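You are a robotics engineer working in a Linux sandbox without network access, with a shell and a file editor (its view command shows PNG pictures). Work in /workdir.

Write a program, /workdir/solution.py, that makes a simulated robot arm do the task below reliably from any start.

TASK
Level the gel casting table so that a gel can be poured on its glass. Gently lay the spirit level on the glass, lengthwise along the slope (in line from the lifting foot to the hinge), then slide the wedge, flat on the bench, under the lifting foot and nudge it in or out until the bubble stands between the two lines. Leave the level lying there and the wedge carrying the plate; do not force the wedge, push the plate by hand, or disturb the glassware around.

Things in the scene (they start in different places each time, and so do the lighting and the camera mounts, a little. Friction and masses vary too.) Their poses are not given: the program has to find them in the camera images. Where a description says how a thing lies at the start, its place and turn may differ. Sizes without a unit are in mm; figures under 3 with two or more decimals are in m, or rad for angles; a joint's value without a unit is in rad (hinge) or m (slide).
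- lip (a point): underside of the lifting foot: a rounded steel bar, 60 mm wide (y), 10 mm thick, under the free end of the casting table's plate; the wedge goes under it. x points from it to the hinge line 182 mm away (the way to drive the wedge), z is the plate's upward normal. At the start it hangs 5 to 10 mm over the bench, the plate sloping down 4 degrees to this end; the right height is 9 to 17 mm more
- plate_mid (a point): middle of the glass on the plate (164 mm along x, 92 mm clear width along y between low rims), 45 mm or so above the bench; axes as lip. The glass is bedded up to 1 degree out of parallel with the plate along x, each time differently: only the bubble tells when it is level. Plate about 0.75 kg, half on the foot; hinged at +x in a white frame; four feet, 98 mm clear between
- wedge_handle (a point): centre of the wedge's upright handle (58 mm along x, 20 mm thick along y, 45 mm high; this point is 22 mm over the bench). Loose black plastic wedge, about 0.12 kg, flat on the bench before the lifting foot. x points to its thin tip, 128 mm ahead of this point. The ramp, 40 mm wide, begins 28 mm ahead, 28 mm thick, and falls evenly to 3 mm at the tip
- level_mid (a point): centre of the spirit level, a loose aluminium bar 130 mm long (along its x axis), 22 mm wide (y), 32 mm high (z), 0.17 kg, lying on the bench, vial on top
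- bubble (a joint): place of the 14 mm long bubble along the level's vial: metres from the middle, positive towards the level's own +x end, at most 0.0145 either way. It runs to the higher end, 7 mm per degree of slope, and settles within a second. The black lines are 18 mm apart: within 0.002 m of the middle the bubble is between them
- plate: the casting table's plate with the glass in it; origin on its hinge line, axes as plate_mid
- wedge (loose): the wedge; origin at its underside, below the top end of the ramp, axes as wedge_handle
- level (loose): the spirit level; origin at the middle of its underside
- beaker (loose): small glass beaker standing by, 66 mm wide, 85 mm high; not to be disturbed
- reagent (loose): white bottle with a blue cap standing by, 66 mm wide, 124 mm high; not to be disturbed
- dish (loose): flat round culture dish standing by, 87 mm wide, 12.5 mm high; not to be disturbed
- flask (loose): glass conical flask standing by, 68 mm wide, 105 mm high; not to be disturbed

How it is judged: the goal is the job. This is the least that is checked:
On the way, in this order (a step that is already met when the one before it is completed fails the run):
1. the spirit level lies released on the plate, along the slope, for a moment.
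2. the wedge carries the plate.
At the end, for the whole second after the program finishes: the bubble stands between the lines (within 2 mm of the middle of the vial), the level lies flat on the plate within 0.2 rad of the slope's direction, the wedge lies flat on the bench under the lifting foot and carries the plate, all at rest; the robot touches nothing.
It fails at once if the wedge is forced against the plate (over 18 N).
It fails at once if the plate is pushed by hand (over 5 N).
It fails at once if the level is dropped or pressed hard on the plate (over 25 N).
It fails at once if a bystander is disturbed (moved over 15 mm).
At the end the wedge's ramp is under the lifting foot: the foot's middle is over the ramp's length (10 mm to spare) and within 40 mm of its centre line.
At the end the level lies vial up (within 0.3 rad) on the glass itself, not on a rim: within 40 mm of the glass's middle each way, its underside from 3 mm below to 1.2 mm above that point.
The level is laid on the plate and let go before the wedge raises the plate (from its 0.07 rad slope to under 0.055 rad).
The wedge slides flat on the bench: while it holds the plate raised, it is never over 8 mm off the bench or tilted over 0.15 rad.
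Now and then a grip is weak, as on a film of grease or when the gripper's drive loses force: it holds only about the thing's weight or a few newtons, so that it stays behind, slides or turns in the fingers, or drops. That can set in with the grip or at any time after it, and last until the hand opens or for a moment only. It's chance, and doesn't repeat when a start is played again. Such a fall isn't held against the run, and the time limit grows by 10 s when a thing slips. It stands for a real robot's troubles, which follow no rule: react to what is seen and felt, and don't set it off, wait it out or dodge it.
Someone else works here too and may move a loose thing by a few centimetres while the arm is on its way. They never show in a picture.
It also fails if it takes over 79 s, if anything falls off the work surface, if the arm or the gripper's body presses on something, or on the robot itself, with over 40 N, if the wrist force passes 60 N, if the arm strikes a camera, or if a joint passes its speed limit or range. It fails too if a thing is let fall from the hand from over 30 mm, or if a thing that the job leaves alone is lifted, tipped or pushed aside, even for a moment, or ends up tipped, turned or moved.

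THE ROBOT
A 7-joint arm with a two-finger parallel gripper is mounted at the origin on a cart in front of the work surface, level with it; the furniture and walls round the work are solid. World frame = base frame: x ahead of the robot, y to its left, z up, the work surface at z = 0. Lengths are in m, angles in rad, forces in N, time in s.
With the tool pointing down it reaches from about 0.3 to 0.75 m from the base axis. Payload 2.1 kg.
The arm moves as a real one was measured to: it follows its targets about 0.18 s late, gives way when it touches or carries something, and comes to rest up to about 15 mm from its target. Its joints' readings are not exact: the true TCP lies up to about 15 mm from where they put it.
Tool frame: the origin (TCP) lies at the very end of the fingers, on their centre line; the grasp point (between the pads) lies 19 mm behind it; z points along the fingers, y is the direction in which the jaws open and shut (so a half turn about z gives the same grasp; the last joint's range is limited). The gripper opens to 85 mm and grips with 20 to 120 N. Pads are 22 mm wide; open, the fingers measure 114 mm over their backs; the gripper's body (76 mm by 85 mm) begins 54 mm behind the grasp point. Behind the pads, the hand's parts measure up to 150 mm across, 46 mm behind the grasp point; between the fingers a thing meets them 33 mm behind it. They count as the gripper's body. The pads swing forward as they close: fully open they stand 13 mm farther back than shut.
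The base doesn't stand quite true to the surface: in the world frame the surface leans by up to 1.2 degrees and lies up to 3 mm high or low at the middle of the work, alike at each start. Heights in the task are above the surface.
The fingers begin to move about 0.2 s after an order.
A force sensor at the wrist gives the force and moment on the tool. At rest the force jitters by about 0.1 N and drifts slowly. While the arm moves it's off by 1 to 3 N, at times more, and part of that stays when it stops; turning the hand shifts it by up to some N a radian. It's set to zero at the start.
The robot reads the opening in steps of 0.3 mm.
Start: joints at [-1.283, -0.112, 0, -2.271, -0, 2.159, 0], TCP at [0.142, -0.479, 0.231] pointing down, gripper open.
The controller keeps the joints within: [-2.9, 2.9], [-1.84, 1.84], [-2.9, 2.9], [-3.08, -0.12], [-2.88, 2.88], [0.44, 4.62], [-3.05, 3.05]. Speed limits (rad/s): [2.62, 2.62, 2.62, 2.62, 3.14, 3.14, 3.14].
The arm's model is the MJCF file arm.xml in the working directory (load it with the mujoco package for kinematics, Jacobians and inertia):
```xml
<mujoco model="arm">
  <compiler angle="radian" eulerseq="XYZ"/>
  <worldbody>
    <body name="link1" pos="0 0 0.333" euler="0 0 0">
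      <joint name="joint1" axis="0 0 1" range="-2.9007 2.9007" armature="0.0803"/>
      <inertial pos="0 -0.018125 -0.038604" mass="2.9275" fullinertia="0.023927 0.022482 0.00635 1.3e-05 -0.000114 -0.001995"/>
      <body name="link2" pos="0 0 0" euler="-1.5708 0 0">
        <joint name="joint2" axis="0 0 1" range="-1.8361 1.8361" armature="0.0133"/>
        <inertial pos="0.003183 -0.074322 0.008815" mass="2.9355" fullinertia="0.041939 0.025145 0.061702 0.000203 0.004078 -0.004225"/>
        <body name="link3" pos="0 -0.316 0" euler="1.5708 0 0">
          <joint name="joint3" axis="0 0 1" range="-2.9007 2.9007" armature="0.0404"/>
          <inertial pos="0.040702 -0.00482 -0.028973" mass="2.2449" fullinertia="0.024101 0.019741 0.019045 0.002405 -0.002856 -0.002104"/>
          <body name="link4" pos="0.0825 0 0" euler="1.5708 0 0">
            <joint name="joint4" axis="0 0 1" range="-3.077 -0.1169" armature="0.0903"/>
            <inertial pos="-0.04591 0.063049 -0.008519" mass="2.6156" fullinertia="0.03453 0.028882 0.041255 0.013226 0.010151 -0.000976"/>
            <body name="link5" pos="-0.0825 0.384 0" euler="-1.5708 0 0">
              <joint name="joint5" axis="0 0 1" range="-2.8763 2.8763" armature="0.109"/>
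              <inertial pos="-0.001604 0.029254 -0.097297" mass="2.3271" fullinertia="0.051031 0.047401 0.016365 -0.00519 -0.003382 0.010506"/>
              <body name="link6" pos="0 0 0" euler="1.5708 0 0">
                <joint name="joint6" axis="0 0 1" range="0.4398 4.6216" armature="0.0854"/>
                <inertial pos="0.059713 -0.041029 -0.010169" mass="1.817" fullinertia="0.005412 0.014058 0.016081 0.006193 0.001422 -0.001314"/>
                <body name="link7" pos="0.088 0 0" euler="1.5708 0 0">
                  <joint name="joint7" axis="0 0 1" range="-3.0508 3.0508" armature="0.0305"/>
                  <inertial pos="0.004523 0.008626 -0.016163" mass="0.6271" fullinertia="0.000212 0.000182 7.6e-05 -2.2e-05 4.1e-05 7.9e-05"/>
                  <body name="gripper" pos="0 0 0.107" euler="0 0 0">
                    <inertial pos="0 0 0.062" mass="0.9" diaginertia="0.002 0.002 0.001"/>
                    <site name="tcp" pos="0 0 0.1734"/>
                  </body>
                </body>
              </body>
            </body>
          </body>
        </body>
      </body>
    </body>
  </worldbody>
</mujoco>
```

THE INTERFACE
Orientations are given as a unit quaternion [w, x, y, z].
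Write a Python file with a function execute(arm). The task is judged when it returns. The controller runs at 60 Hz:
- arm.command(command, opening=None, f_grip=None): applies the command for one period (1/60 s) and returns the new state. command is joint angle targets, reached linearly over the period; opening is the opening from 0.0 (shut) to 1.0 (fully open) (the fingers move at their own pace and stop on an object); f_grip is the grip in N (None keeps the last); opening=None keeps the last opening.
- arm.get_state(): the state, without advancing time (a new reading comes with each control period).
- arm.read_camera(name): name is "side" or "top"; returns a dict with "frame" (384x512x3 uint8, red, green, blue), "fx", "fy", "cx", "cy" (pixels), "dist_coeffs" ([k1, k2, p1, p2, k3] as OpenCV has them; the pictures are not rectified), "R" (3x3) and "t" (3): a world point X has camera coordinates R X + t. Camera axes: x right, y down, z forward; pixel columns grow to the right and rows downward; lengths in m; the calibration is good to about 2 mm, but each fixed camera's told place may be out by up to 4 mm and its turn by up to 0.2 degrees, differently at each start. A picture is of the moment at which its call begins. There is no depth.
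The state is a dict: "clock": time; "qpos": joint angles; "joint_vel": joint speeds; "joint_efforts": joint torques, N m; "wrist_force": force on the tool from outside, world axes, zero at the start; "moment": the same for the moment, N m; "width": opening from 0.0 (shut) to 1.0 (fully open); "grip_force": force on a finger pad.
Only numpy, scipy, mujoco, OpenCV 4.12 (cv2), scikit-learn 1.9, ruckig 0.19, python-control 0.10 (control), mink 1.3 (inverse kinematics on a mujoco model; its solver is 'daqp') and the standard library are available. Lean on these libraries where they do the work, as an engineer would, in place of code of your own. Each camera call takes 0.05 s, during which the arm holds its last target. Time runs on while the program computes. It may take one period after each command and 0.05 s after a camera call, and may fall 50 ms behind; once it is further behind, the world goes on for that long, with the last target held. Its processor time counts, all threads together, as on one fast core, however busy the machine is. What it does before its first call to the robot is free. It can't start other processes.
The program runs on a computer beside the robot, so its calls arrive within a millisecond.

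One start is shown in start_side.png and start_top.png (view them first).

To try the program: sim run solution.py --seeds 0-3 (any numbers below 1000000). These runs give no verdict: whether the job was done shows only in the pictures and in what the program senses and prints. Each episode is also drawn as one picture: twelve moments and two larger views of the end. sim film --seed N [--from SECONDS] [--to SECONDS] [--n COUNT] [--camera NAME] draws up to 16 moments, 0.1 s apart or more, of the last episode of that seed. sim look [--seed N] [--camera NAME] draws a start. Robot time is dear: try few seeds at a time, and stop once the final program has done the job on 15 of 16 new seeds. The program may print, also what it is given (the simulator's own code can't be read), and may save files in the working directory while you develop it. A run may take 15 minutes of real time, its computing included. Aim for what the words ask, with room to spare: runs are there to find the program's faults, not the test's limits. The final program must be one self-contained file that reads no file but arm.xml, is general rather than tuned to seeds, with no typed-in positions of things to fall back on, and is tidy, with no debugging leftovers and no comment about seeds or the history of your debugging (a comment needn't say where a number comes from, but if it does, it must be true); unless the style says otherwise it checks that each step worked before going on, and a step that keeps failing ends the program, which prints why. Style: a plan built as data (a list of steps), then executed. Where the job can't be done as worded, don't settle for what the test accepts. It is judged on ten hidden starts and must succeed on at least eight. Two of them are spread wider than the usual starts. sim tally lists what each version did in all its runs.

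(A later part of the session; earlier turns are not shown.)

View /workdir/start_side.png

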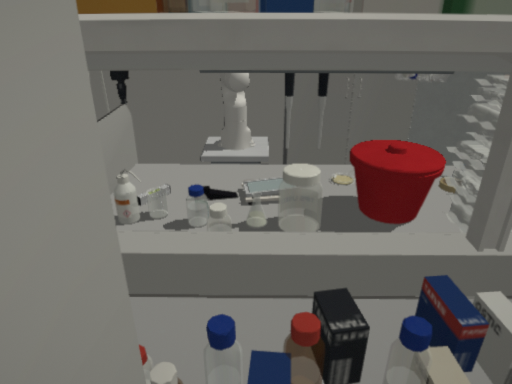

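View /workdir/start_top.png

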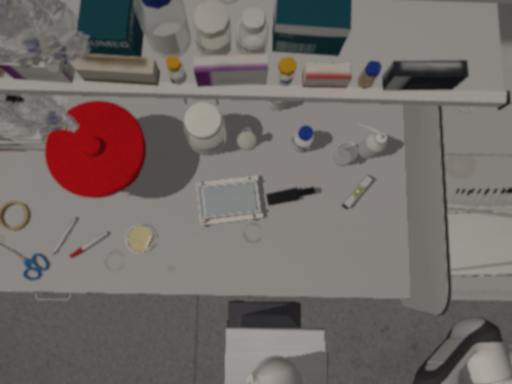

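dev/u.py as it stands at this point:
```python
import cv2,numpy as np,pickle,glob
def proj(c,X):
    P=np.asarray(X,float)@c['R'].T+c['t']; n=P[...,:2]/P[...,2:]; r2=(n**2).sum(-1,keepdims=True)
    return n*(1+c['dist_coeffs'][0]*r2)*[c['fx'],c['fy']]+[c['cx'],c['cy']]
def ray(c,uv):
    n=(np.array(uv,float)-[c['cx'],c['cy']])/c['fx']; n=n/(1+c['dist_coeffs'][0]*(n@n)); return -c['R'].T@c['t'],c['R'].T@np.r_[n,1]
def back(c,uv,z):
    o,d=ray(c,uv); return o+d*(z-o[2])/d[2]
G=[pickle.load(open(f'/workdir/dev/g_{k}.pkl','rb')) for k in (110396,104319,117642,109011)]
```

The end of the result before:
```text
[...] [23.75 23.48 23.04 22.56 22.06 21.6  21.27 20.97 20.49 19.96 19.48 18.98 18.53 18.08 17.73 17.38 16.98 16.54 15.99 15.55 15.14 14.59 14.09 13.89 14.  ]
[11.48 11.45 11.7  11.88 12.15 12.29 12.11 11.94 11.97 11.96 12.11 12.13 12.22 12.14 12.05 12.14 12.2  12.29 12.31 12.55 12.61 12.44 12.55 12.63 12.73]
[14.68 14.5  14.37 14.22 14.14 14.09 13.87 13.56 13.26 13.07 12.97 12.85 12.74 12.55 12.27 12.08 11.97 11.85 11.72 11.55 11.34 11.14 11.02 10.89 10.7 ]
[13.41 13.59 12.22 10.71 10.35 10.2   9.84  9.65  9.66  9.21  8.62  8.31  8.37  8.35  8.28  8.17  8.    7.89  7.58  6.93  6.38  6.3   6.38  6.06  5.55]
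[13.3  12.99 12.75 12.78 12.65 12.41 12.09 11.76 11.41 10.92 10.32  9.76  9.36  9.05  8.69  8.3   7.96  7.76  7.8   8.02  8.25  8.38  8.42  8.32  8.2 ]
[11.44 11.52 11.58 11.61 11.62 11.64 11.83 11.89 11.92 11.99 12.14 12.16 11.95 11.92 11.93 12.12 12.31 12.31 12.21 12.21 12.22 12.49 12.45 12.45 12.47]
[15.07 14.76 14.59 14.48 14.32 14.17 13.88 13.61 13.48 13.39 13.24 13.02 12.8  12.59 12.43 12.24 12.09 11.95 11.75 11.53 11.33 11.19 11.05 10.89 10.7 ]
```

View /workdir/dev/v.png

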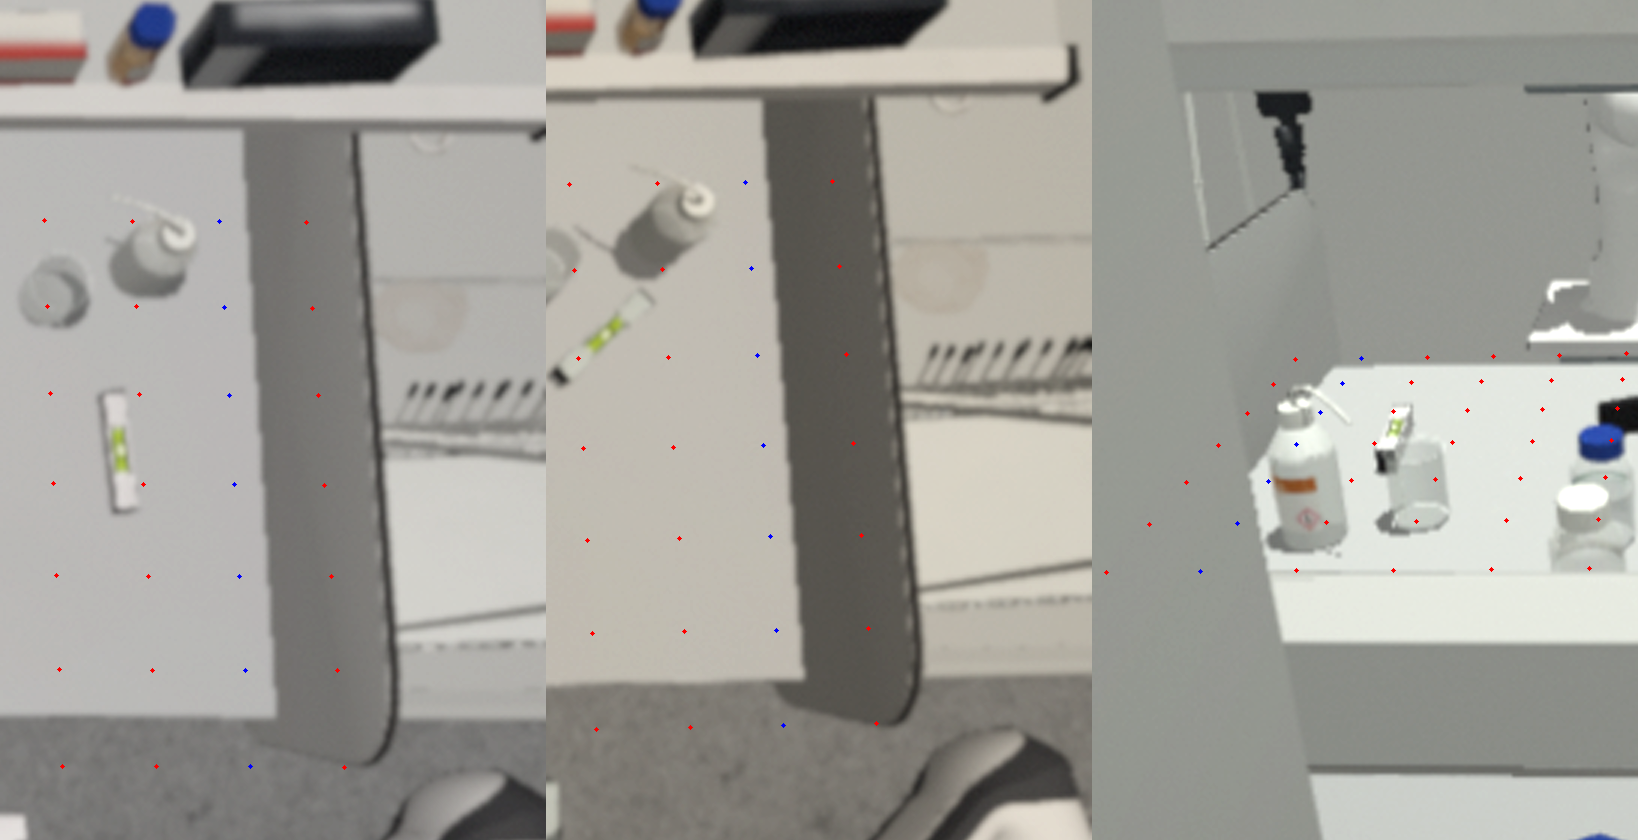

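```bash
cd /workdir/dev; cat > p0.py <<'E'
from u import *
import time
cv2.setNumThreads(1)
def ortho(c,img,ctr,yaw,z,half,res):
    a=np.arange(-half[0],half[0]+1e-9,res); b=np.arange(-half[1],half[1]+1e-9,res); A,B=np.meshgrid(a,b)
    X=np.stack([ctr[0]+A*np.cos(yaw)-B*np.sin(yaw),ctr[1]+A*np.sin(yaw)+B*np.cos(yaw),A*0+z],-1)
    uv=proj(c,X).astype(np.float32); return cv2.remap(img,uv[...,0],uv[...,1],cv2.INTER_CUBIC,borderMode=cv2.BORDER_REPLICATE),X,A,B
def search(c,img,T,ctr,yaws,z,half,res):
    best=(-1,)
    for y in yaws:
        P,X,_,_=ortho(c,img,ctr,y,z,half,res); r=cv2.matchTemplate(P,T,cv2.TM_CCOEFF_NORMED); _,m,_,l=cv2.minMaxLoc(r)
        if m>best[0]: best=(m,X[l[1]+T.shape[0]//2,l[0]+T.shape[1]//2],y)
    return best
def grid(h,res): return np.meshgrid(np.arange(-h[0],h[0]+1e-9,res),np.arange(-h[1],h[1]+1e-9,res))
if __name__=='__main__':
  c=G[3]['top'][0]; R={}; PL=[];LV=[];WD=[]
  for s in range(10,130):
    im=cv2.imread(f'looks/t{s}.png')[...,::-1].astype(np.float32); g=np.log(im.mean(2)+5)
    A,B=grid((.09,.032),.002); A=A+.05; T=1-(((A>.028)&(A<.128)&(abs(B)<.0201))|((abs(A)<.029)&(abs(B)<.0101))).astype(np.float32); T=cv2.GaussianBlur(T,(0,0),1.3)
    w=search(c,g,T,(.48,0),np.pi/2+np.arange(-.6,.6,.04),.02,(.27,.18),.002)
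    A,B=grid((.09,.054),.002); T=1-((abs(A)<.0821)&(abs(B)<.0461)).astype(np.float32); T=cv2.GaussianBlur(T,(0,0),1.3)
    p=search(c,g,T,w[1][:2]+.2*np.array([np.cos(w[2]),np.sin(w[2])]),w[2]+np.arange(-.5,.5,.015),.045,(.15,.13),.002)
    gr=(np.minimum(im[...,1],im[...,0]*1.3)-im[...,2])/(im[...,1]+10); gr[:120]=0; gr[290:]=0; gr[:,:270]=0;gr[:,430:]=0
    y,x=np.unravel_index(cv2.GaussianBlur(gr,(0,0),4).argmax(),gr.shape); P,X,A,B=ortho(c,gr,back(c,(x,y),.032),0,.032,(.04,.04),.001); P=np.clip(P-np.median(P)-.1,0,1)
    m=(P[...,None]*X).sum((0,1))/P.sum(); D=(X-m)[...,:2].reshape(-1,2); e=np.linalg.eigh((D.T*P.ravel())@D)[1][:,1]; ly=np.arctan2(e[1],e[0])%np.pi
    row=g[y,x+8:440]; 
    R[s]=(w,p,(m,ly))
    PL.append(ortho(c,im,p[1],p[2],.045,(.14,.09),.0005)[0]); LV.append(ortho(c,im,m,ly,.032,(.07,.02),.00025)[0]); WD.append(ortho(c,im,w[1],w[2],.02,(.14,.04),.0005)[0])
  pickle.dump(R,open('R.pkl','wb'))
  np.save('PL.npy',np.median([p/np.median(p) for p in PL],0))
  o=np.vstack([np.median([p/np.median(p)*150 for p in L],0) for L in (PL,LV,WD)]); o[:361]=(o[:361]-150)*2.5+130
  cv2.imwrite('v.png',cv2.resize(np.clip(o[...,::-1],0,255).astype(np.uint8),None,fx=2,fy=2))
  np.set_printoptions(precision=3,suppress=True,linewidth=200)
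  D=[]
  for w,p,l in R.values():
    d=w[1][:2]+.078*np.array([np.cos(w[2]),np.sin(w[2])])-p[1][:2]; cs,sn=np.cos(p[2]),np.sin(p[2])
    D.append([w[0],p[0],*p[1][:2],p[2]-np.pi/2,d@[cs,sn],d@[-sn,cs],w[2]-p[2],*l[0][:2]])
  print(np.percentile(D,[0,3,25,50,75,97,100],axis=0))
E
python3 p0.py
```

View /workdir/dev/v.png

```text
[[ 0.54   0.174  0.365 -0.139 -0.575 -0.182 -0.106 -0.49   0.362 -0.376]
 [ 0.932  0.313  0.411  0.045 -0.292 -0.165 -0.049 -0.256  0.391 -0.353]
 [ 0.95   0.573  0.479  0.146 -0.18  -0.131 -0.009 -0.089  0.43  -0.301]
 [ 0.958  0.686  0.529  0.186 -0.067 -0.122  0.001  0.005  0.486 -0.259]
 [ 0.968  0.798  0.559  0.235  0.108 -0.109  0.013  0.14   0.539 -0.201]
 [ 0.978  0.878  0.623  0.296  0.235 -0.095  0.085  0.245  0.598 -0.157]
 [ 0.981  0.909  0.689  0.405  0.41  -0.06   0.125  0.455  0.634 -0.146]]
```

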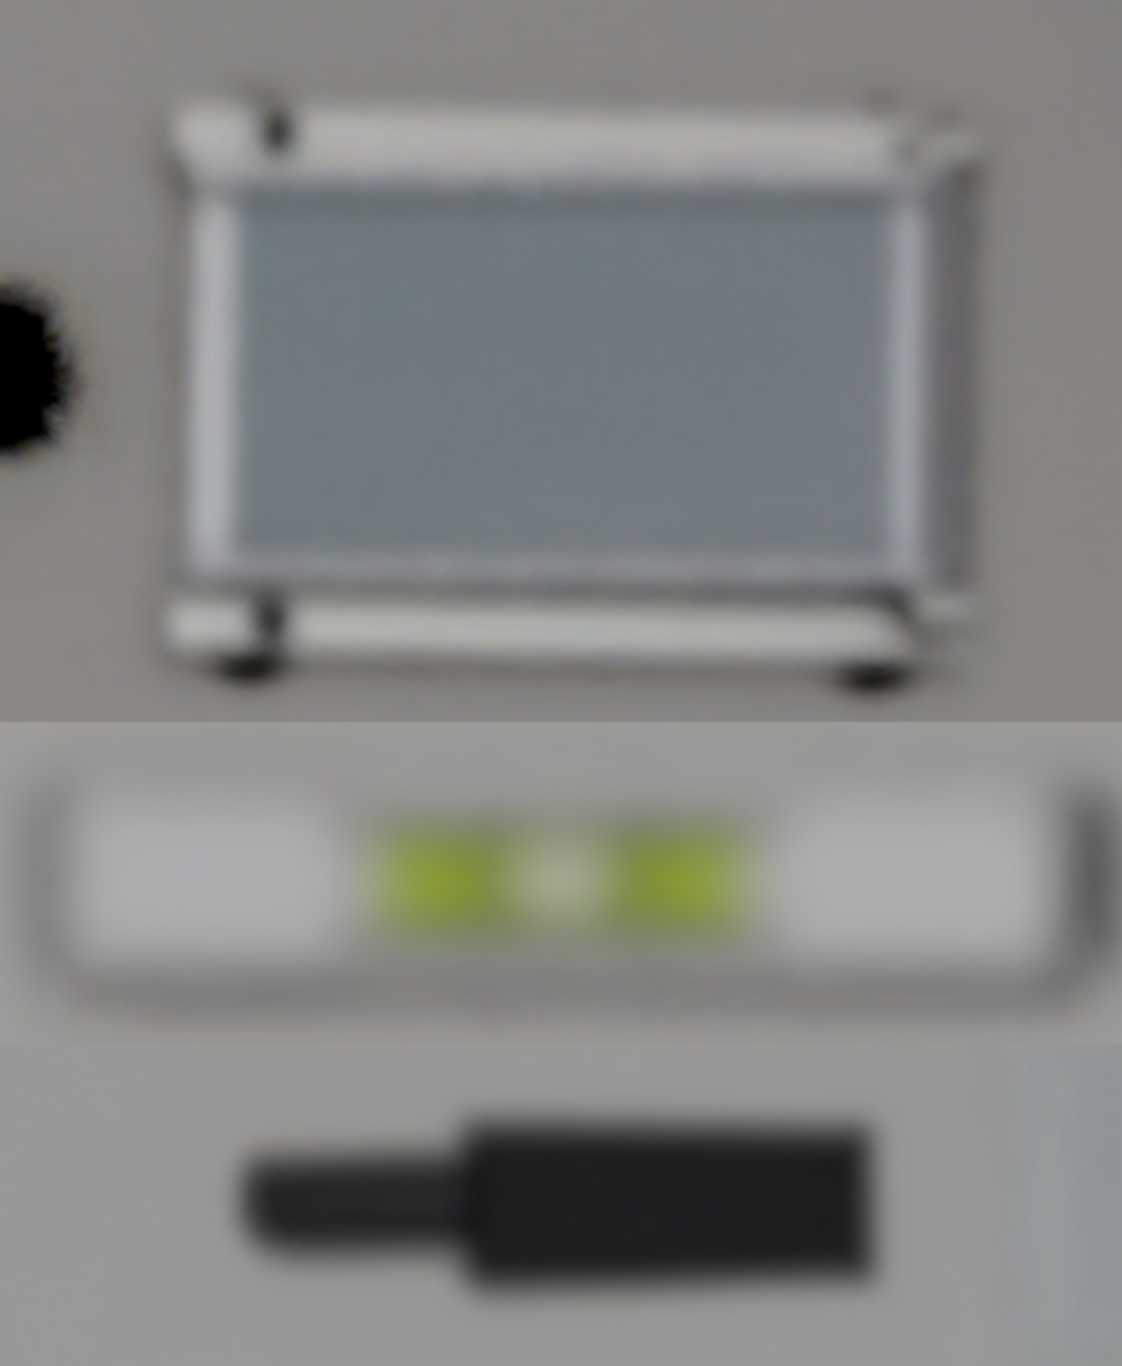

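```bash
cd /workdir/dev; cat > a_head.py <<'E'
"""Level the gel casting table.

The spirit level is laid on the glass, then the wedge is slid under the lifting
foot until the top camera sees the bubble between the lines.  The job is the
list PLAN at the end of this file; execute() runs it step by step.
"""
from collections import deque, namedtuple

import cv2
import mujoco
import numpy as np
from scipy.optimize import least_squares
from scipy.spatial.transform import Rotation
from scipy.special import ndtr

cv2.setNumThreads(1)

UP = np.array([0.0, 0.0, 1.0])

# Sizes of the things (m, rad).
GLASS_HEIGHT = 0.045
GLASS_HALF = (0.082, 0.046)
START_SLOPE = 0.07
LIP_FROM_MID = 0.091
LEVEL_HALF = (0.065, 0.011)
LEVEL_HEIGHT = 0.032
VIAL_HALF = (0.023, 0.006)
BUBBLE_RANGE = 0.0145
HANDLE_HALF = (0.029, 0.010)
HANDLE_HEIGHT = 0.045
RAMP_START, RAMP_TIP, RAMP_HALF_WIDTH = 0.028, 0.128, 0.020
# Wedge travel per bubble travel: 182 mm lever, 1:4 ramp, 7 mm per degree.
WEDGE_PER_BUBBLE = 0.182 * np.radians(1.0) * 4 / 0.007


class StepFailed(Exception):
    """A step did not have the effect it was meant to have."""


def heading(yaw):
    return np.array([np.cos(yaw), np.sin(yaw), 0.0])


def wrap(angle, period=2 * np.pi):
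    return (angle + period / 2) % period - period / 2


class Pose(namedtuple("Pose", "pos yaw score")):
    """Where a thing was seen (z = 0), its turn, and how well its model matched."""

    @property
    def ahead(self):
        return heading(self.yaw)

    @property
    def left(self):
        return heading(self.yaw + np.pi / 2)

    def world(self, x=0.0, y=0.0, z=0.0):
        return self.pos + x * self.ahead + y * self.left + z * UP

    def local(self, point):
        return np.array([self.ahead, self.left]) @ (point - self.pos)


E
cat > b_vision.py <<'E'
# ---------------------------------------------------------------- vision

def box(x0, x1, y0, y1, z0, z1):
    return np.array([(x, y, z) for x in (x0, x1) for y in (y0, y1) for z in (z0, z1)])


def centred_box(half, z0, z1):
    return box(-half[0], half[0], -half[1], half[1], z0, z1)


# How a thing looks from above: convex parts, each with a shade relative to the
# bench, painted in order on a window (x0, x1, y0, y1) of the plane at `height`.
Model = namedtuple("Model", "parts window height")

PLATE_MODEL = Model(
    [(box(x - 0.008, x + 0.008, y - 0.009, y + 0.009, 0.0, 0.01), -1.0)
     for x in (-0.078, 0.078) for y in (-0.0615, 0.0615)]
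    + [(box(-0.098, 0.090, y - 0.007, y + 0.007, 0.02, 0.02), 1.0) for y in (-0.0615, 0.0615)]
    + [(box(-0.075, -0.069, y - 0.004, y + 0.004, 0.02, 0.03), -1.0) for y in (-0.0615, 0.0615)]
    + [(box(0.091, 0.103, -0.052, 0.052, 0.045, 0.045), -0.5),
       (centred_box((0.092, 0.052), 0.047, 0.047), 0.7),
       (centred_box(GLASS_HALF, GLASS_HEIGHT, GLASS_HEIGHT), -0.3)],
    (-0.106, 0.110, -0.080, 0.080), GLASS_HEIGHT)

RAMP = np.vstack([box(RAMP_START, RAMP_START, -RAMP_HALF_WIDTH, RAMP_HALF_WIDTH, 0.0, 0.028),
                  box(RAMP_TIP, RAMP_TIP, -RAMP_HALF_WIDTH, RAMP_HALF_WIDTH, 0.0, 0.003)])
WEDGE_MODEL = Model([(RAMP, -1.0), (centred_box(HANDLE_HALF, 0.0, HANDLE_HEIGHT), -1.0)],
                    (-0.040, 0.138, -0.032, 0.032), 0.02)

LEVEL_MODEL = Model(
    [(centred_box(LEVEL_HALF, 0.0, LEVEL_HEIGHT), -0.4),
     (box(-0.065, -0.062, -0.011, 0.011, 0.0, LEVEL_HEIGHT), -1.5),
     (box(0.062, 0.065, -0.011, 0.011, 0.0, LEVEL_HEIGHT), -1.5),
     (centred_box((0.062, 0.011), LEVEL_HEIGHT, LEVEL_HEIGHT), 0.3),
     (centred_box(VIAL_HALF, LEVEL_HEIGHT, LEVEL_HEIGHT), -1.0)],
    (-0.076, 0.076, -0.022, 0.022), LEVEL_HEIGHT)

VIAL_MODEL = Model([(centred_box(VIAL_HALF, LEVEL_HEIGHT, LEVEL_HEIGHT), 1.0)],
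                   (-0.036, 0.036, -0.018, 0.018), LEVEL_HEIGHT)


class Shot:
    """One camera picture with its calibration."""

    def __init__(self, reading):
        self.rgb = reading["frame"].astype(np.float32)
        self.R, self.t = np.asarray(reading["R"]), np.asarray(reading["t"])
        self.focal = np.array([reading["fx"], reading["fy"]])
        self.centre = np.array([reading["cx"], reading["cy"]])
        self.k1 = reading["dist_coeffs"][0]
        self.eye = -self.R.T @ self.t

    def project(self, points):
        cam = points @ self.R.T + self.t
        flat = cam[..., :2] / cam[..., 2:]
        return flat * (1 + self.k1 * (flat ** 2).sum(-1, keepdims=True)) * self.focal + self.centre

    def slide_to(self, points, height):
        """Move points along their lines of sight to the given height."""
        rays = points - self.eye
        return self.eye + rays * (height - self.eye[2]) / rays[..., 2:]

    def point_at(self, pixel, height):
        flat = (np.asarray(pixel) - self.centre) / self.focal
        flat = flat / (1 + self.k1 * flat @ flat)
        return self.slide_to(self.eye + self.R.T @ np.append(flat, 1.0), height)

    def rectify(self, image, pose, window, height, step):
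        """Resample the image on a horizontal metric grid in the pose's axes."""
        x = np.arange(window[0], window[1] + step / 2, step)[None, :, None]
        y = np.arange(window[2], window[3] + step / 2, step)[:, None, None]
        pixels = self.project(pose.world(x, y, height)).astype(np.float32)
        return cv2.remap(image, pixels, None, cv2.INTER_LINEAR, borderMode=cv2.BORDER_REPLICATE)

    def shade(self):
        return np.log(cv2.cvtColor(self.rgb, cv2.COLOR_RGB2GRAY) + 5)

    def blue_shade(self):
        return np.log(self.rgb[..., 2] + 5)

    def greenness(self):
        red, green, blue = cv2.split(self.rgb)
        return (green - blue - 2 * np.maximum(red - green, 0)) / (green + 10)


def paint(shot, model, pose, step):
    """The model as the camera would see it at this pose, on its rectified window."""
    fine = 3
    x0, x1, y0, y1 = model.window
    size = round((x1 - x0) / step) + 1, round((y1 - y0) / step) + 1
    canvas = np.zeros((size[1] * fine, size[0] * fine), np.float32)
    axes = np.array([pose.ahead, pose.left, UP])
    for corners, shade in model.parts:
        seen = (shot.slide_to(pose.pos + corners @ axes, model.height) - pose.pos) @ axes[:2].T
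        pixels = ((seen - (x0, y0)) / step + 0.5) * fine - 0.5
        hull = cv2.convexHull(np.round(pixels * 16).astype(np.int32))
        cv2.fillConvexPoly(canvas, hull, shade, shift=4)
    canvas = cv2.resize(canvas, size, interpolation=cv2.INTER_AREA)
    return cv2.GaussianBlur(canvas, (0, 0), 0.0025 / step)


def detail(image, sigma, limit):
    """Fine structure only, with strong edges such as those of shadows toned down."""
    return np.tanh((image - cv2.GaussianBlur(image, (0, 0), sigma)) / limit)


def peak_offset(values, index):
    """Sub-sample place of a maximum, relative to its index."""
    if not 0 < index < len(values) - 1:
        return 0.0
    before, top, after = values[index - 1:index + 2]
    return 0.5 * (after - before) / max(2 * top - before - after, 1e-9)


def match(shot, image, model, guess, reach, turn, turn_step, step=0.002, prepare=None):
    """Best pose of the model within `reach` and `turn` of the guess."""
    margin = int(np.ceil(reach / step))
    window = np.add(model.window, np.array([-1, 1, -1, 1]) * margin * step)
    found = []
    for yaw in guess.yaw + np.arange(-turn, turn + turn_step / 2, turn_step):
        pose = guess._replace(yaw=yaw)
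        template = paint(shot, model, pose, step)
        scores = cv2.matchTemplate(shot.rectify(image, pose, window, model.height, step),
                                   prepare(template, step) if prepare else template,
                                   cv2.TM_CCOEFF_NORMED)
        _, score, _, (col, row) = cv2.minMaxLoc(scores)
        x = (col + peak_offset(scores[row], col) - margin) * step
        y = (row + peak_offset(scores[:, col], row) - margin) * step
        found.append(Pose(pose.world(x, y), yaw, score))
    scores = [pose.score for pose in found]
    best = int(np.argmax(scores))
    return found[best]._replace(yaw=found[best].yaw + turn_step * peak_offset(scores, best))


def blobs(shot, mask, height, min_area, max_area):
    """Rough poses of the mask's patches of a given area (m^2) within the arm's reach."""
    count, labels, stats, centres = cv2.connectedComponentsWithStats(mask.astype(np.uint8))
    pixel_area = ((shot.eye[2] - height) / shot.focal[0]) ** 2
    for label in range(1, count):
        col, row, width, rows, area = stats[label]
        if not min_area < area * pixel_area < max_area:
            continue
        point = shot.point_at(centres[label], height)
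        if point[0] < 0.25 or np.hypot(*point[:2]) > 0.8:
            continue
        m = cv2.moments((labels[row:row + rows, col:col + width] == label).astype(np.uint8))
        angle = 0.5 * np.arctan2(2 * m["mu11"], m["mu20"] - m["mu02"])
        along = shot.point_at(centres[label] + heading(angle)[:2], height) - point
        yield Pose(point * (1, 1, 0), np.arctan2(along[1], along[0]), 0.0)


def best_of(poses, min_score, name):
    best = max(poses, key=lambda pose: pose.score, default=None)
    if best is None or best.score < min_score:
        raise StepFailed(f"the {name} is not to be seen")
    return best


def find_wedge(shot):
    shade = shot.shade()
    darkness = cv2.morphologyEx(shade, cv2.MORPH_BLACKHAT, np.ones((21, 21), np.uint8))
    rough = []
    for contrast in (0.45, 0.9):
        mask = cv2.morphologyEx((darkness > contrast).astype(np.uint8), cv2.MORPH_OPEN,
                                np.ones((7, 7), np.uint8))
        for blob in blobs(shot, mask, WEDGE_MODEL.height, 0.0022, 0.010):
            for yaw in (blob.yaw, blob.yaw + np.pi):
                guess = Pose(blob.pos - 0.07 * heading(yaw), yaw, 0.0)
                rough.append(match(shot, shade, WEDGE_MODEL, guess, 0.04, 0.2, 0.1, 0.004))
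    return match(shot, shade, WEDGE_MODEL, best_of(rough, 0.7, "wedge"), 0.008, 0.06, 0.03)


def find_plate(shot, wedge):
    """The casting table, which stands ahead of the wedge's tip."""
    def prepare(template, step):
        return detail(template, 0.007 / step, 0.5)

    image = detail(shot.shade(), 2.2, 0.07)
    guess = wedge._replace(pos=wedge.world(RAMP_TIP + LIP_FROM_MID + 0.03))
    rough = match(shot, image, PLATE_MODEL, guess, 0.11, 0.6, 0.05, 0.004, prepare)
    fine = match(shot, image, PLATE_MODEL, rough, 0.008, 0.045, 0.015, 0.002, prepare)
    return best_of([fine], 0.3, "casting table")


def find_level(shot):
    """The spirit level, found by its green vial and refined on its whole body."""
    green = shot.greenness()
    spots = cv2.morphologyEx(green, cv2.MORPH_TOPHAT, np.ones((11, 11), np.uint8))
    mask = cv2.dilate(((spots > 0.25) & (green > 0.25)).astype(np.uint8), np.ones((7, 7), np.uint8))
    vials = [match(shot, green, VIAL_MODEL, blob, 0.012, 0.3, 0.1)
             for blob in blobs(shot, mask, LEVEL_HEIGHT, 0.001, 0.005)]
    vial = best_of(vials, 0.7, "spirit level")
    return match(shot, shot.blue_shade(), LEVEL_MODEL, vial, 0.006, 0.12, 0.03)


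E
cat > t1.py <<'E'
import u,time,pickle
exec(open('a_head.py').read()+open('b_vision.py').read())
np.set_printoptions(precision=3,suppress=True,linewidth=200)
c=dict(u.G[3]['top'][0]); D=[];I={}
for s in range(10,130):
    c['frame']=cv2.imread(f'looks/t{s}.png')[...,::-1]; sh=Shot(c)
    try:
        t0=time.process_time();w=find_wedge(sh);t1=time.process_time();p=find_plate(sh,w);t2=time.process_time();l=find_level(sh);t3=time.process_time()
    except StepFailed as e: print(s,e);continue
    im=cv2.resize(c['frame'][...,::-1],None,fx=2,fy=2,interpolation=cv2.INTER_CUBIC)
    for o,pts in((w,[(0,0,.045),(.128,.02,0),(.128,-.02,0)]),(p,[(a*.082,b*.046,.045) for a in(-1,1) for b in (-1,1)]),(l,[(a*.065,0,.032) for a in(-1,1)])):
        for q in pts: cv2.circle(im,tuple(map(int,sh.project(o.world(*q))*2+1)),2,(0,0,255),-1)
    im=im[190:580,260:860].copy(); cv2.putText(im,f'{s} {w.score:.2f} {p.score:.2f} {l.score:.2f}',(5,380),0,.7,(0,255,255),2); I[s]=im
    D.append([s,w.score,p.score,l.score,*p.local(w.world(.128)),wrap(w.yaw-p.yaw),*l.pos[:2],t1-t0,t2-t1,t3-t2])
D=np.array(D);print(np.percentile(D,[0,3,25,50,75,97,100],axis=0))
S=[*D[D[:,2].argsort()[:3],0],*D[D[:,3].argsort()[:2],0],*D[D[:,1].argsort()[:1],0],*D[D[:,8].argsort()[:3],0],*D[D[:,7].argsort()[-3:],0]]
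ims=[I[int(s)] for s in S]
cv2.imwrite('v.png',np.vstack([np.hstack(ims[i:i+3]) for i in range(0,12,3)]))
E
OMP_NUM_THREADS=1 python3 t1.py
```

View /workdir/dev/v.png

```text
[[ 10.      0.906   0.338   0.608  -0.14   -0.034  -0.211   0.361  -0.378   0.009   0.031   0.008]
 [ 13.57    0.916   0.451   0.665  -0.137  -0.026  -0.183   0.391  -0.352   0.01    0.032   0.008]
 [ 39.75    0.935   0.643   0.756  -0.13   -0.012  -0.105   0.429  -0.301   0.014   0.032   0.009]
 [ 69.5     0.948   0.701   0.798  -0.121  -0.     -0.018   0.487  -0.259   0.014   0.032   0.009]
 [ 99.25    0.962   0.765   0.836  -0.11    0.01    0.108   0.54   -0.201   0.015   0.033   0.01 ]
 [125.43    0.976   0.833   0.885  -0.102   0.029   0.195   0.598  -0.157   0.023   0.034   0.01 ]
 [129.      0.98    0.891   0.924  -0.099   0.036   0.209   0.635  -0.146   0.029   0.036   0.011]]
```

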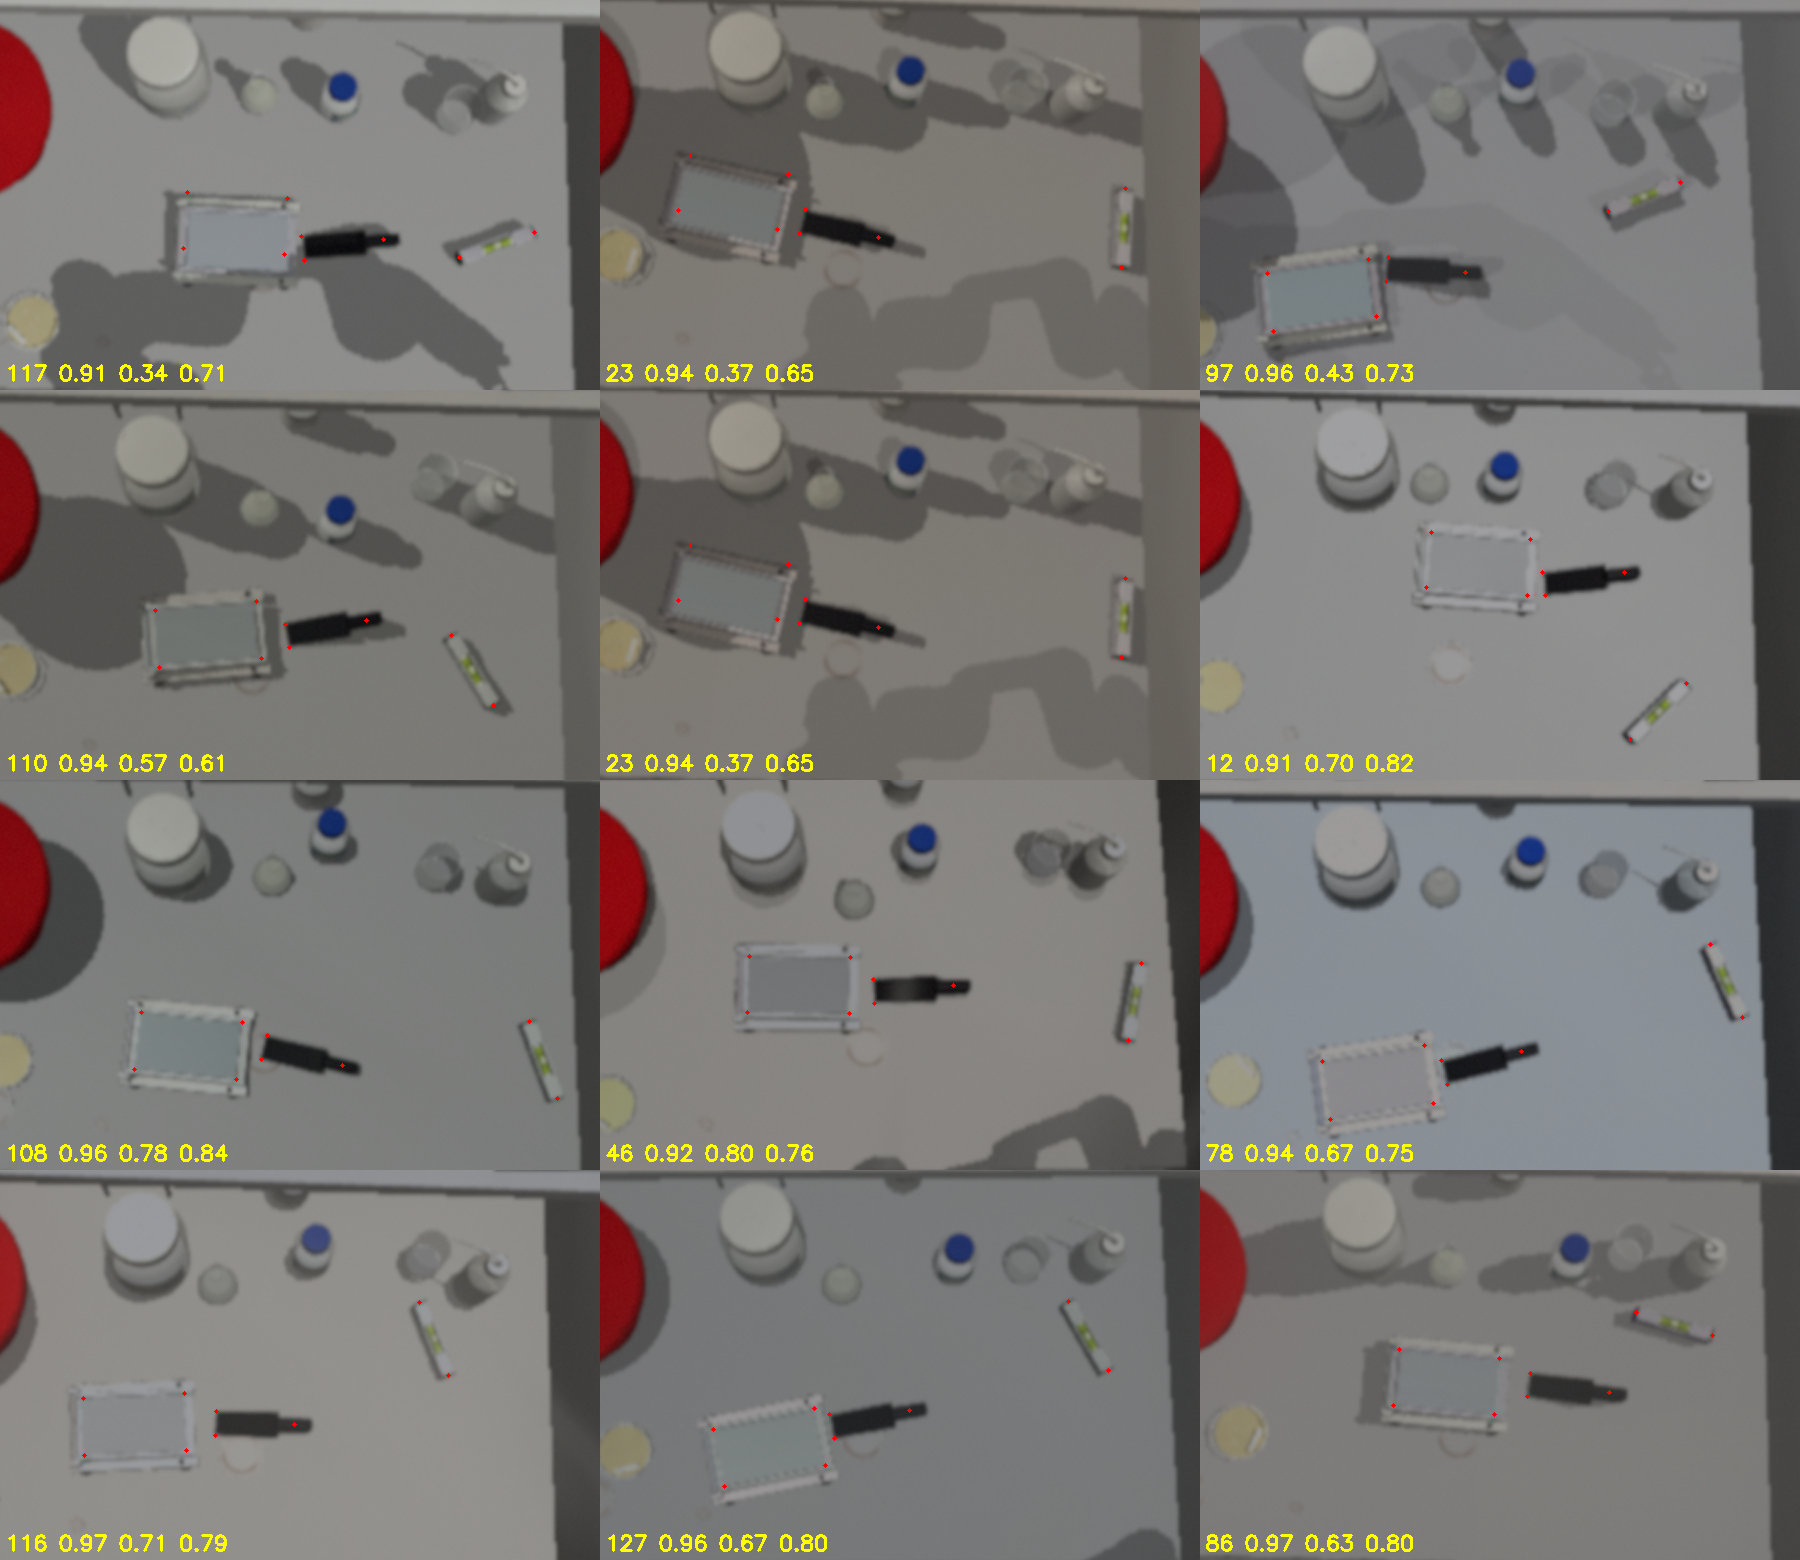

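```bash
cd /workdir/dev; python3 - <<'E'
s=open('b_vision.py').read()
s=s.replace("(centred_box(GLASS_HALF, GLASS_HEIGHT, GLASS_HEIGHT), -0.3)]","(centred_box(GLASS_HALF, GLASS_HEIGHT, GLASS_HEIGHT), (-0.1, 1.0))]")
s=s.replace("""each with a shade relative to the
# bench, painted in order on a window (x0, x1, y0, y1) of the plane at `height`.""","""each with a shade (or a shade and
# a cyan tint) relative to the bench, painted in order on a window
# (x0, x1, y0, y1) of the plane at `height`.""")
s=s.replace("def paint(shot, model, pose, step):","def paint(shot, model, pose, step, channels):").replace("size[0] * fine), np.float32)","size[0] * fine) + channels, np.float32)").replace("paint(shot, model, pose, step)\n","paint(shot, model, pose, step, image.shape[2:])\n")
s=s.replace("    image = detail(shot.shade(), 2.2, 0.07)\n","    image = cv2.merge([detail(shot.shade(), 2.2, 0.07), detail(shot.cyan_tint(), 2.2, 0.04)])\n")
s=s.replace("    def greenness(self):","""    def cyan_tint(self):
        red, green, blue = cv2.split(self.rgb + 5)
        return np.log((green + blue) / (2 * red))

    def greenness(self):""")
open('b_vision.py','w').write(s)
t=open('t1.py').read()
t=t.replace("ims=[I","S=D[D[:,2].argsort()[:9],0]\nims=[I").replace("range(0,12,3)","range(0,9,3)")
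open('t1.py','w').write(t)
E
OMP_NUM_THREADS=1 python3 t1.py
cat > e1_tail.py <<'E'
import pickle
M=mujoco.MjModel.from_xml_path('arm.xml');Dt=mujoco.MjData(M)
def fk(q):
    Dt.qpos[:]=q;mujoco.mj_kinematics(M,Dt);mujoco.mj_comPos(M,Dt);J=np.zeros((6,7));mujoco.mj_jacSite(M,Dt,J[:3],J[3:],0)
    return Dt.site_xpos[0].copy(),Dt.site_xmat[0].reshape(3,3).copy(),J
def ik(p,R,q):
    q=q.copy()
    for _ in range(3):
        a,B,J=fk(q);e=np.r_[p-a,Rotation.from_matrix(R@B.T).as_rotvec()];J[:,2]=0
        q+=J.T@np.linalg.solve(J@J.T+1e-5*np.eye(6),e)
    return q
def down(y): return np.array([heading(y),-heading(y+np.pi/2),-UP]).T
def execute(arm):
    L=[];S={};q=arm.get_state()['qpos'].copy();print(fk(q)[:2])
    def snap(n): S[n]=(arm.read_camera('top'),arm.read_camera('side'),arm.get_state())
    def mv(p,R,T,hold=.8,o=None):
        nonlocal q
        p0,R0,_=fk(q);rv=Rotation.from_matrix(R@R0.T).as_rotvec()
        for i in range(int((T+hold)*60)):
            s=min(1,(i+1)/60/T);s=s**3*(10-15*s+6*s*s)
            q=ik(p0+s*(p-p0),Rotation.from_rotvec(s*rv).as_matrix()@R0,q);st=arm.command(q,o,60);L.append((q,st))
        a,B,_=fk(st['qpos']);print(round(st['clock'],1),((a-p)*1e3).round(1),Rotation.from_matrix(B@R.T).as_rotvec().round(3),(st['qpos']-q).round(3),st['wrist_force'].round(1),round(st['width']*85,1),round(st['grip_force'],1))
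    snap('0');sh=Shot(S['0'][0]);w=find_wedge(sh);pl=find_plate(sh,w);l=find_level(sh);print(w,pl,l)
    p,R,_=fk(q)
    mv(p+[0,0,.12],R,.8,0)
    y=-np.pi/2+wrap(l.yaw+np.pi/2,np.pi)
    mv(np.array([.36,-.25,.35]),down(y),1.3,0)
    mv(l.world(z=.08),down(y),1.3,o=.8);snap('hover')
    mv(l.world(z=.012),down(y),1);snap('down')
    mv(l.world(z=.012),down(y),.3,o=0);snap('grip')
    mv(l.world(z=.09),down(y),1);snap('lift')
    R=down(pl.yaw-np.pi);p=np.array([.45,-.17,.11])
    mv(p,R,1.3);snap('show')
    mv(p,Rotation.from_rotvec(-.4*pl.left).as_matrix()@R,1);snap('tilt')
    mv(pl.world(z=.1),R,1.8);snap('plate')
    pickle.dump((L,S),open('e1_%d.pkl'%(sh.t[0]*1e6),'wb'))
E
cat a_head.py b_vision.py e1_tail.py > e1.py; cd ..; sim run dev/e1.py --seeds 0,2; mv e1_*.pkl dev/
```

View /workdir/dev/v.png

```text
[[ 10.      0.906   0.364   0.608  -0.139  -0.034  -0.208   0.361  -0.378   0.01    0.063   0.009]
 [ 13.57    0.916   0.434   0.665  -0.136  -0.027  -0.182   0.391  -0.352   0.01    0.063   0.009]
 [ 39.75    0.935   0.546   0.756  -0.13   -0.012  -0.105   0.429  -0.301   0.015   0.065   0.009]
 [ 69.5     0.948   0.616   0.798  -0.121  -0.001  -0.018   0.487  -0.259   0.015   0.067   0.01 ]
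 [ 99.25    0.962   0.678   0.836  -0.11    0.009   0.107   0.54   -0.201   0.017   0.071   0.01 ]
 [125.43    0.976   0.782   0.885  -0.103   0.027   0.194   0.598  -0.157   0.025   0.075   0.011]
 [129.      0.98    0.827   0.924  -0.099   0.035   0.209   0.635  -0.146   0.034   0.077   0.011]]
seed 0: ran (17.61 s, 0.11 s of it while the program computed)
  peaks (forces smoothed over 0.04 s; joint_speed as a share of its limit): {'wrist_N': 7.93, 'joint_speed': 0.64}
  printed:
    (array([ 0.14205229, -0.4798017 ,  0.23217322]), array([[ 2.83845756e-01, -9.58869843e-01,  4.58929375e-04],
           [-9.58868595e-01, -2.83846127e-01, -1.54738374e-03],
           [ 1.61400493e-03, -8.34658209e-07, -9.99998697e-01]]))
    Pose(pos=array([0.48926254, 0.00647622, 0.        ]), yaw=np.float64(1.984034856315334), score=0.9586309790611267) Pose(pos=array([0.4342582 , 0.25058188, 0.        ]), yaw=np.float64(1.8156925203784267), score=0.7816715240478516) Pose(pos=array([ 0.5338995, -0.2663739,  0.       ]), yaw=np.float64(-3.065158927715495), score=0.8423903584480286)
    1.0 [  0.2  -0.6 -11.8] [-0.015 -0.004  0.   ] [ 0.    -0.008 -0.    -0.042 -0.     0.049 -0.   ] [0.6 0.6 1.1] 85.1 0.0
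    2.3 [ 0.9 -6.   2.3] [-0.001  0.012  0.666] [-0.037  0.017  0.028  0.023  0.    -0.011 -0.676] [ 6.6 -3.2  1.2] 85.1 0.0
    4.4 [-3.7  3.1 -1.3] [0.007 0.    0.016] [-0.016 -0.007  0.016 -0.015  0.     0.005 -0.016] [  5.9 -10.6  -0.3] 68.1 0.0
    6.3 [-5.8  4.6  0.6] [0.012 0.007 0.015] [-0.016 -0.012  0.016 -0.016  0.    -0.008 -0.016] [  5.9 -10.8  -0.5] 68.1 0.0
    7.5 [-4.5  3.2  1.8] [0.01  0.004 0.014] [-0.015 -0.012  0.014 -0.013  0.    -0.007 -0.016] [  5.8 -10.9   0.2] 20.9 61.4
    9.4 [-0.1  0.9 -4. ] [ 0.004 -0.003  0.015] [-0.014  0.005  0.014 -0.004  0.     0.011 -0.016] [  5.9 -10.8  -1.9] 20.9 61.2
    11.6 [ 4.4  1.  -5.1] [ 0.007  0.018 -0.025] [-0.01   0.031  0.014  0.029  0.    -0.018  0.029] [ 0.4 -0.2 -1.9] 20.9 61.1
    13.5 [-5.1 -1.  -3.6] [-0.033  0.014 -0.012] [ 0.008 -0.012  0.001 -0.025 -0.029  0.028  0.039] [ 0.5 -0.3  0.9] 20.9 61.1
    16.2 [-5.3 -1.6 -2.8] [0.015 0.005 0.007] [-0.017 -0.009  0.015 -0.022  0.025  0.017 -0.03 ] [ 0.2  0.1 -1.8] 20.9 61.1
seed 2: ran (17.61 s, 0.11 s of it while the program computed)
  peaks (forces smoothed over 0.04 s; joint_speed as a share of its limit): {'wrist_N': 25.75, 'joint_speed': 0.64}; upsets: ['level was moved 19 mm at 3.2 s']
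  printed:
    (array([ 0.14207092, -0.47981476,  0.23216865]), array([[ 2.83914732e-01, -9.58849421e-01,  4.61573611e-04],
           [-9.58848085e-01, -2.83915107e-01, -1.60034201e-03],
           [ 1.66553473e-03,  1.17816996e-05, -9.99998613e-01]]))
    Pose(pos=array([0.5622202 , 0.06822641, 0.        ]), yaw=np.float64(1.8239472035630235), score=0.8917453289031982) Pose(pos=array([0.49728691, 0.31790082, 0.        ]), yaw=np.float64(1.7729618730608625), score=0.6588296294212341) Pose(pos=array([ 0.54598685, -0.24412497,  0.        ]), yaw=np.float64(-2.9250311443076487), score=0.6768401861190796)
    1.0 [  0.1  -0.6 -11.8] [-0.015 -0.004 -0.   ] [-0.    -0.008 -0.    -0.042  0.     0.049 -0.   ] [-0.1  0.5  2.6] 85.1 0.0
    2.3 [ 0.9 -6.   2.3] [-0.002  0.011  0.542] [-0.037  0.017  0.028  0.023 -0.    -0.011 -0.552] [ 0.2  0.5 -0.4] 85.1 0.0
    4.4 [-3.7  2.9 -1.3] [0.007 0.    0.016] [-0.015 -0.007  0.016 -0.015  0.     0.005 -0.016] [-2.7 -1.   0. ] 68.1 0.0
    6.3 [-2.8 -4.  19.2] [-0.002 -0.009  0.005] [-0.014 -0.046  0.006 -0.018 -0.001 -0.019 -0.014] [-4.2 -3.1  8.3] 68.1 4.2
    7.5 [ 1.4 -2.2 20.4] [-0.005 -0.013  0.01 ] [-0.007 -0.044  0.004 -0.012 -0.001 -0.018 -0.013] [-3.9 -1.6 11.8] 8.0 46.7
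    9.4 [-1.  -0.7 -4. ] [ 0.001 -0.001  0.011] [-0.006  0.005  0.004 -0.005 -0.001  0.01  -0.013] [-2.6 -0.9 -1.9] 6.4 50.5
    11.6 [ 3.7 -0.9 -5.1] [ 0.006  0.018 -0.026] [-0.003  0.031  0.004  0.029 -0.001 -0.018  0.027] [-0.1 -0.3 -1.7] 6.4 50.5
    13.5 [-5.2 -1.2 -3.6] [-0.033  0.015 -0.012] [ 0.008 -0.012  0.    -0.025 -0.03   0.028  0.039] [-0.1 -0.4 -2.3] 6.4 50.5
    16.2 [-5.4 -1.5 -3. ] [0.018 0.008 0.008] [-0.016 -0.01   0.013 -0.026  0.023  0.019 -0.028] [-0.  -0.2 -1.8] 6.4 50.5
seed 0 drawn, picture: /workdir/pics/film_6_0.png
seed 2 drawn, picture: /workdir/pics/film_6_2.png
2 run
```

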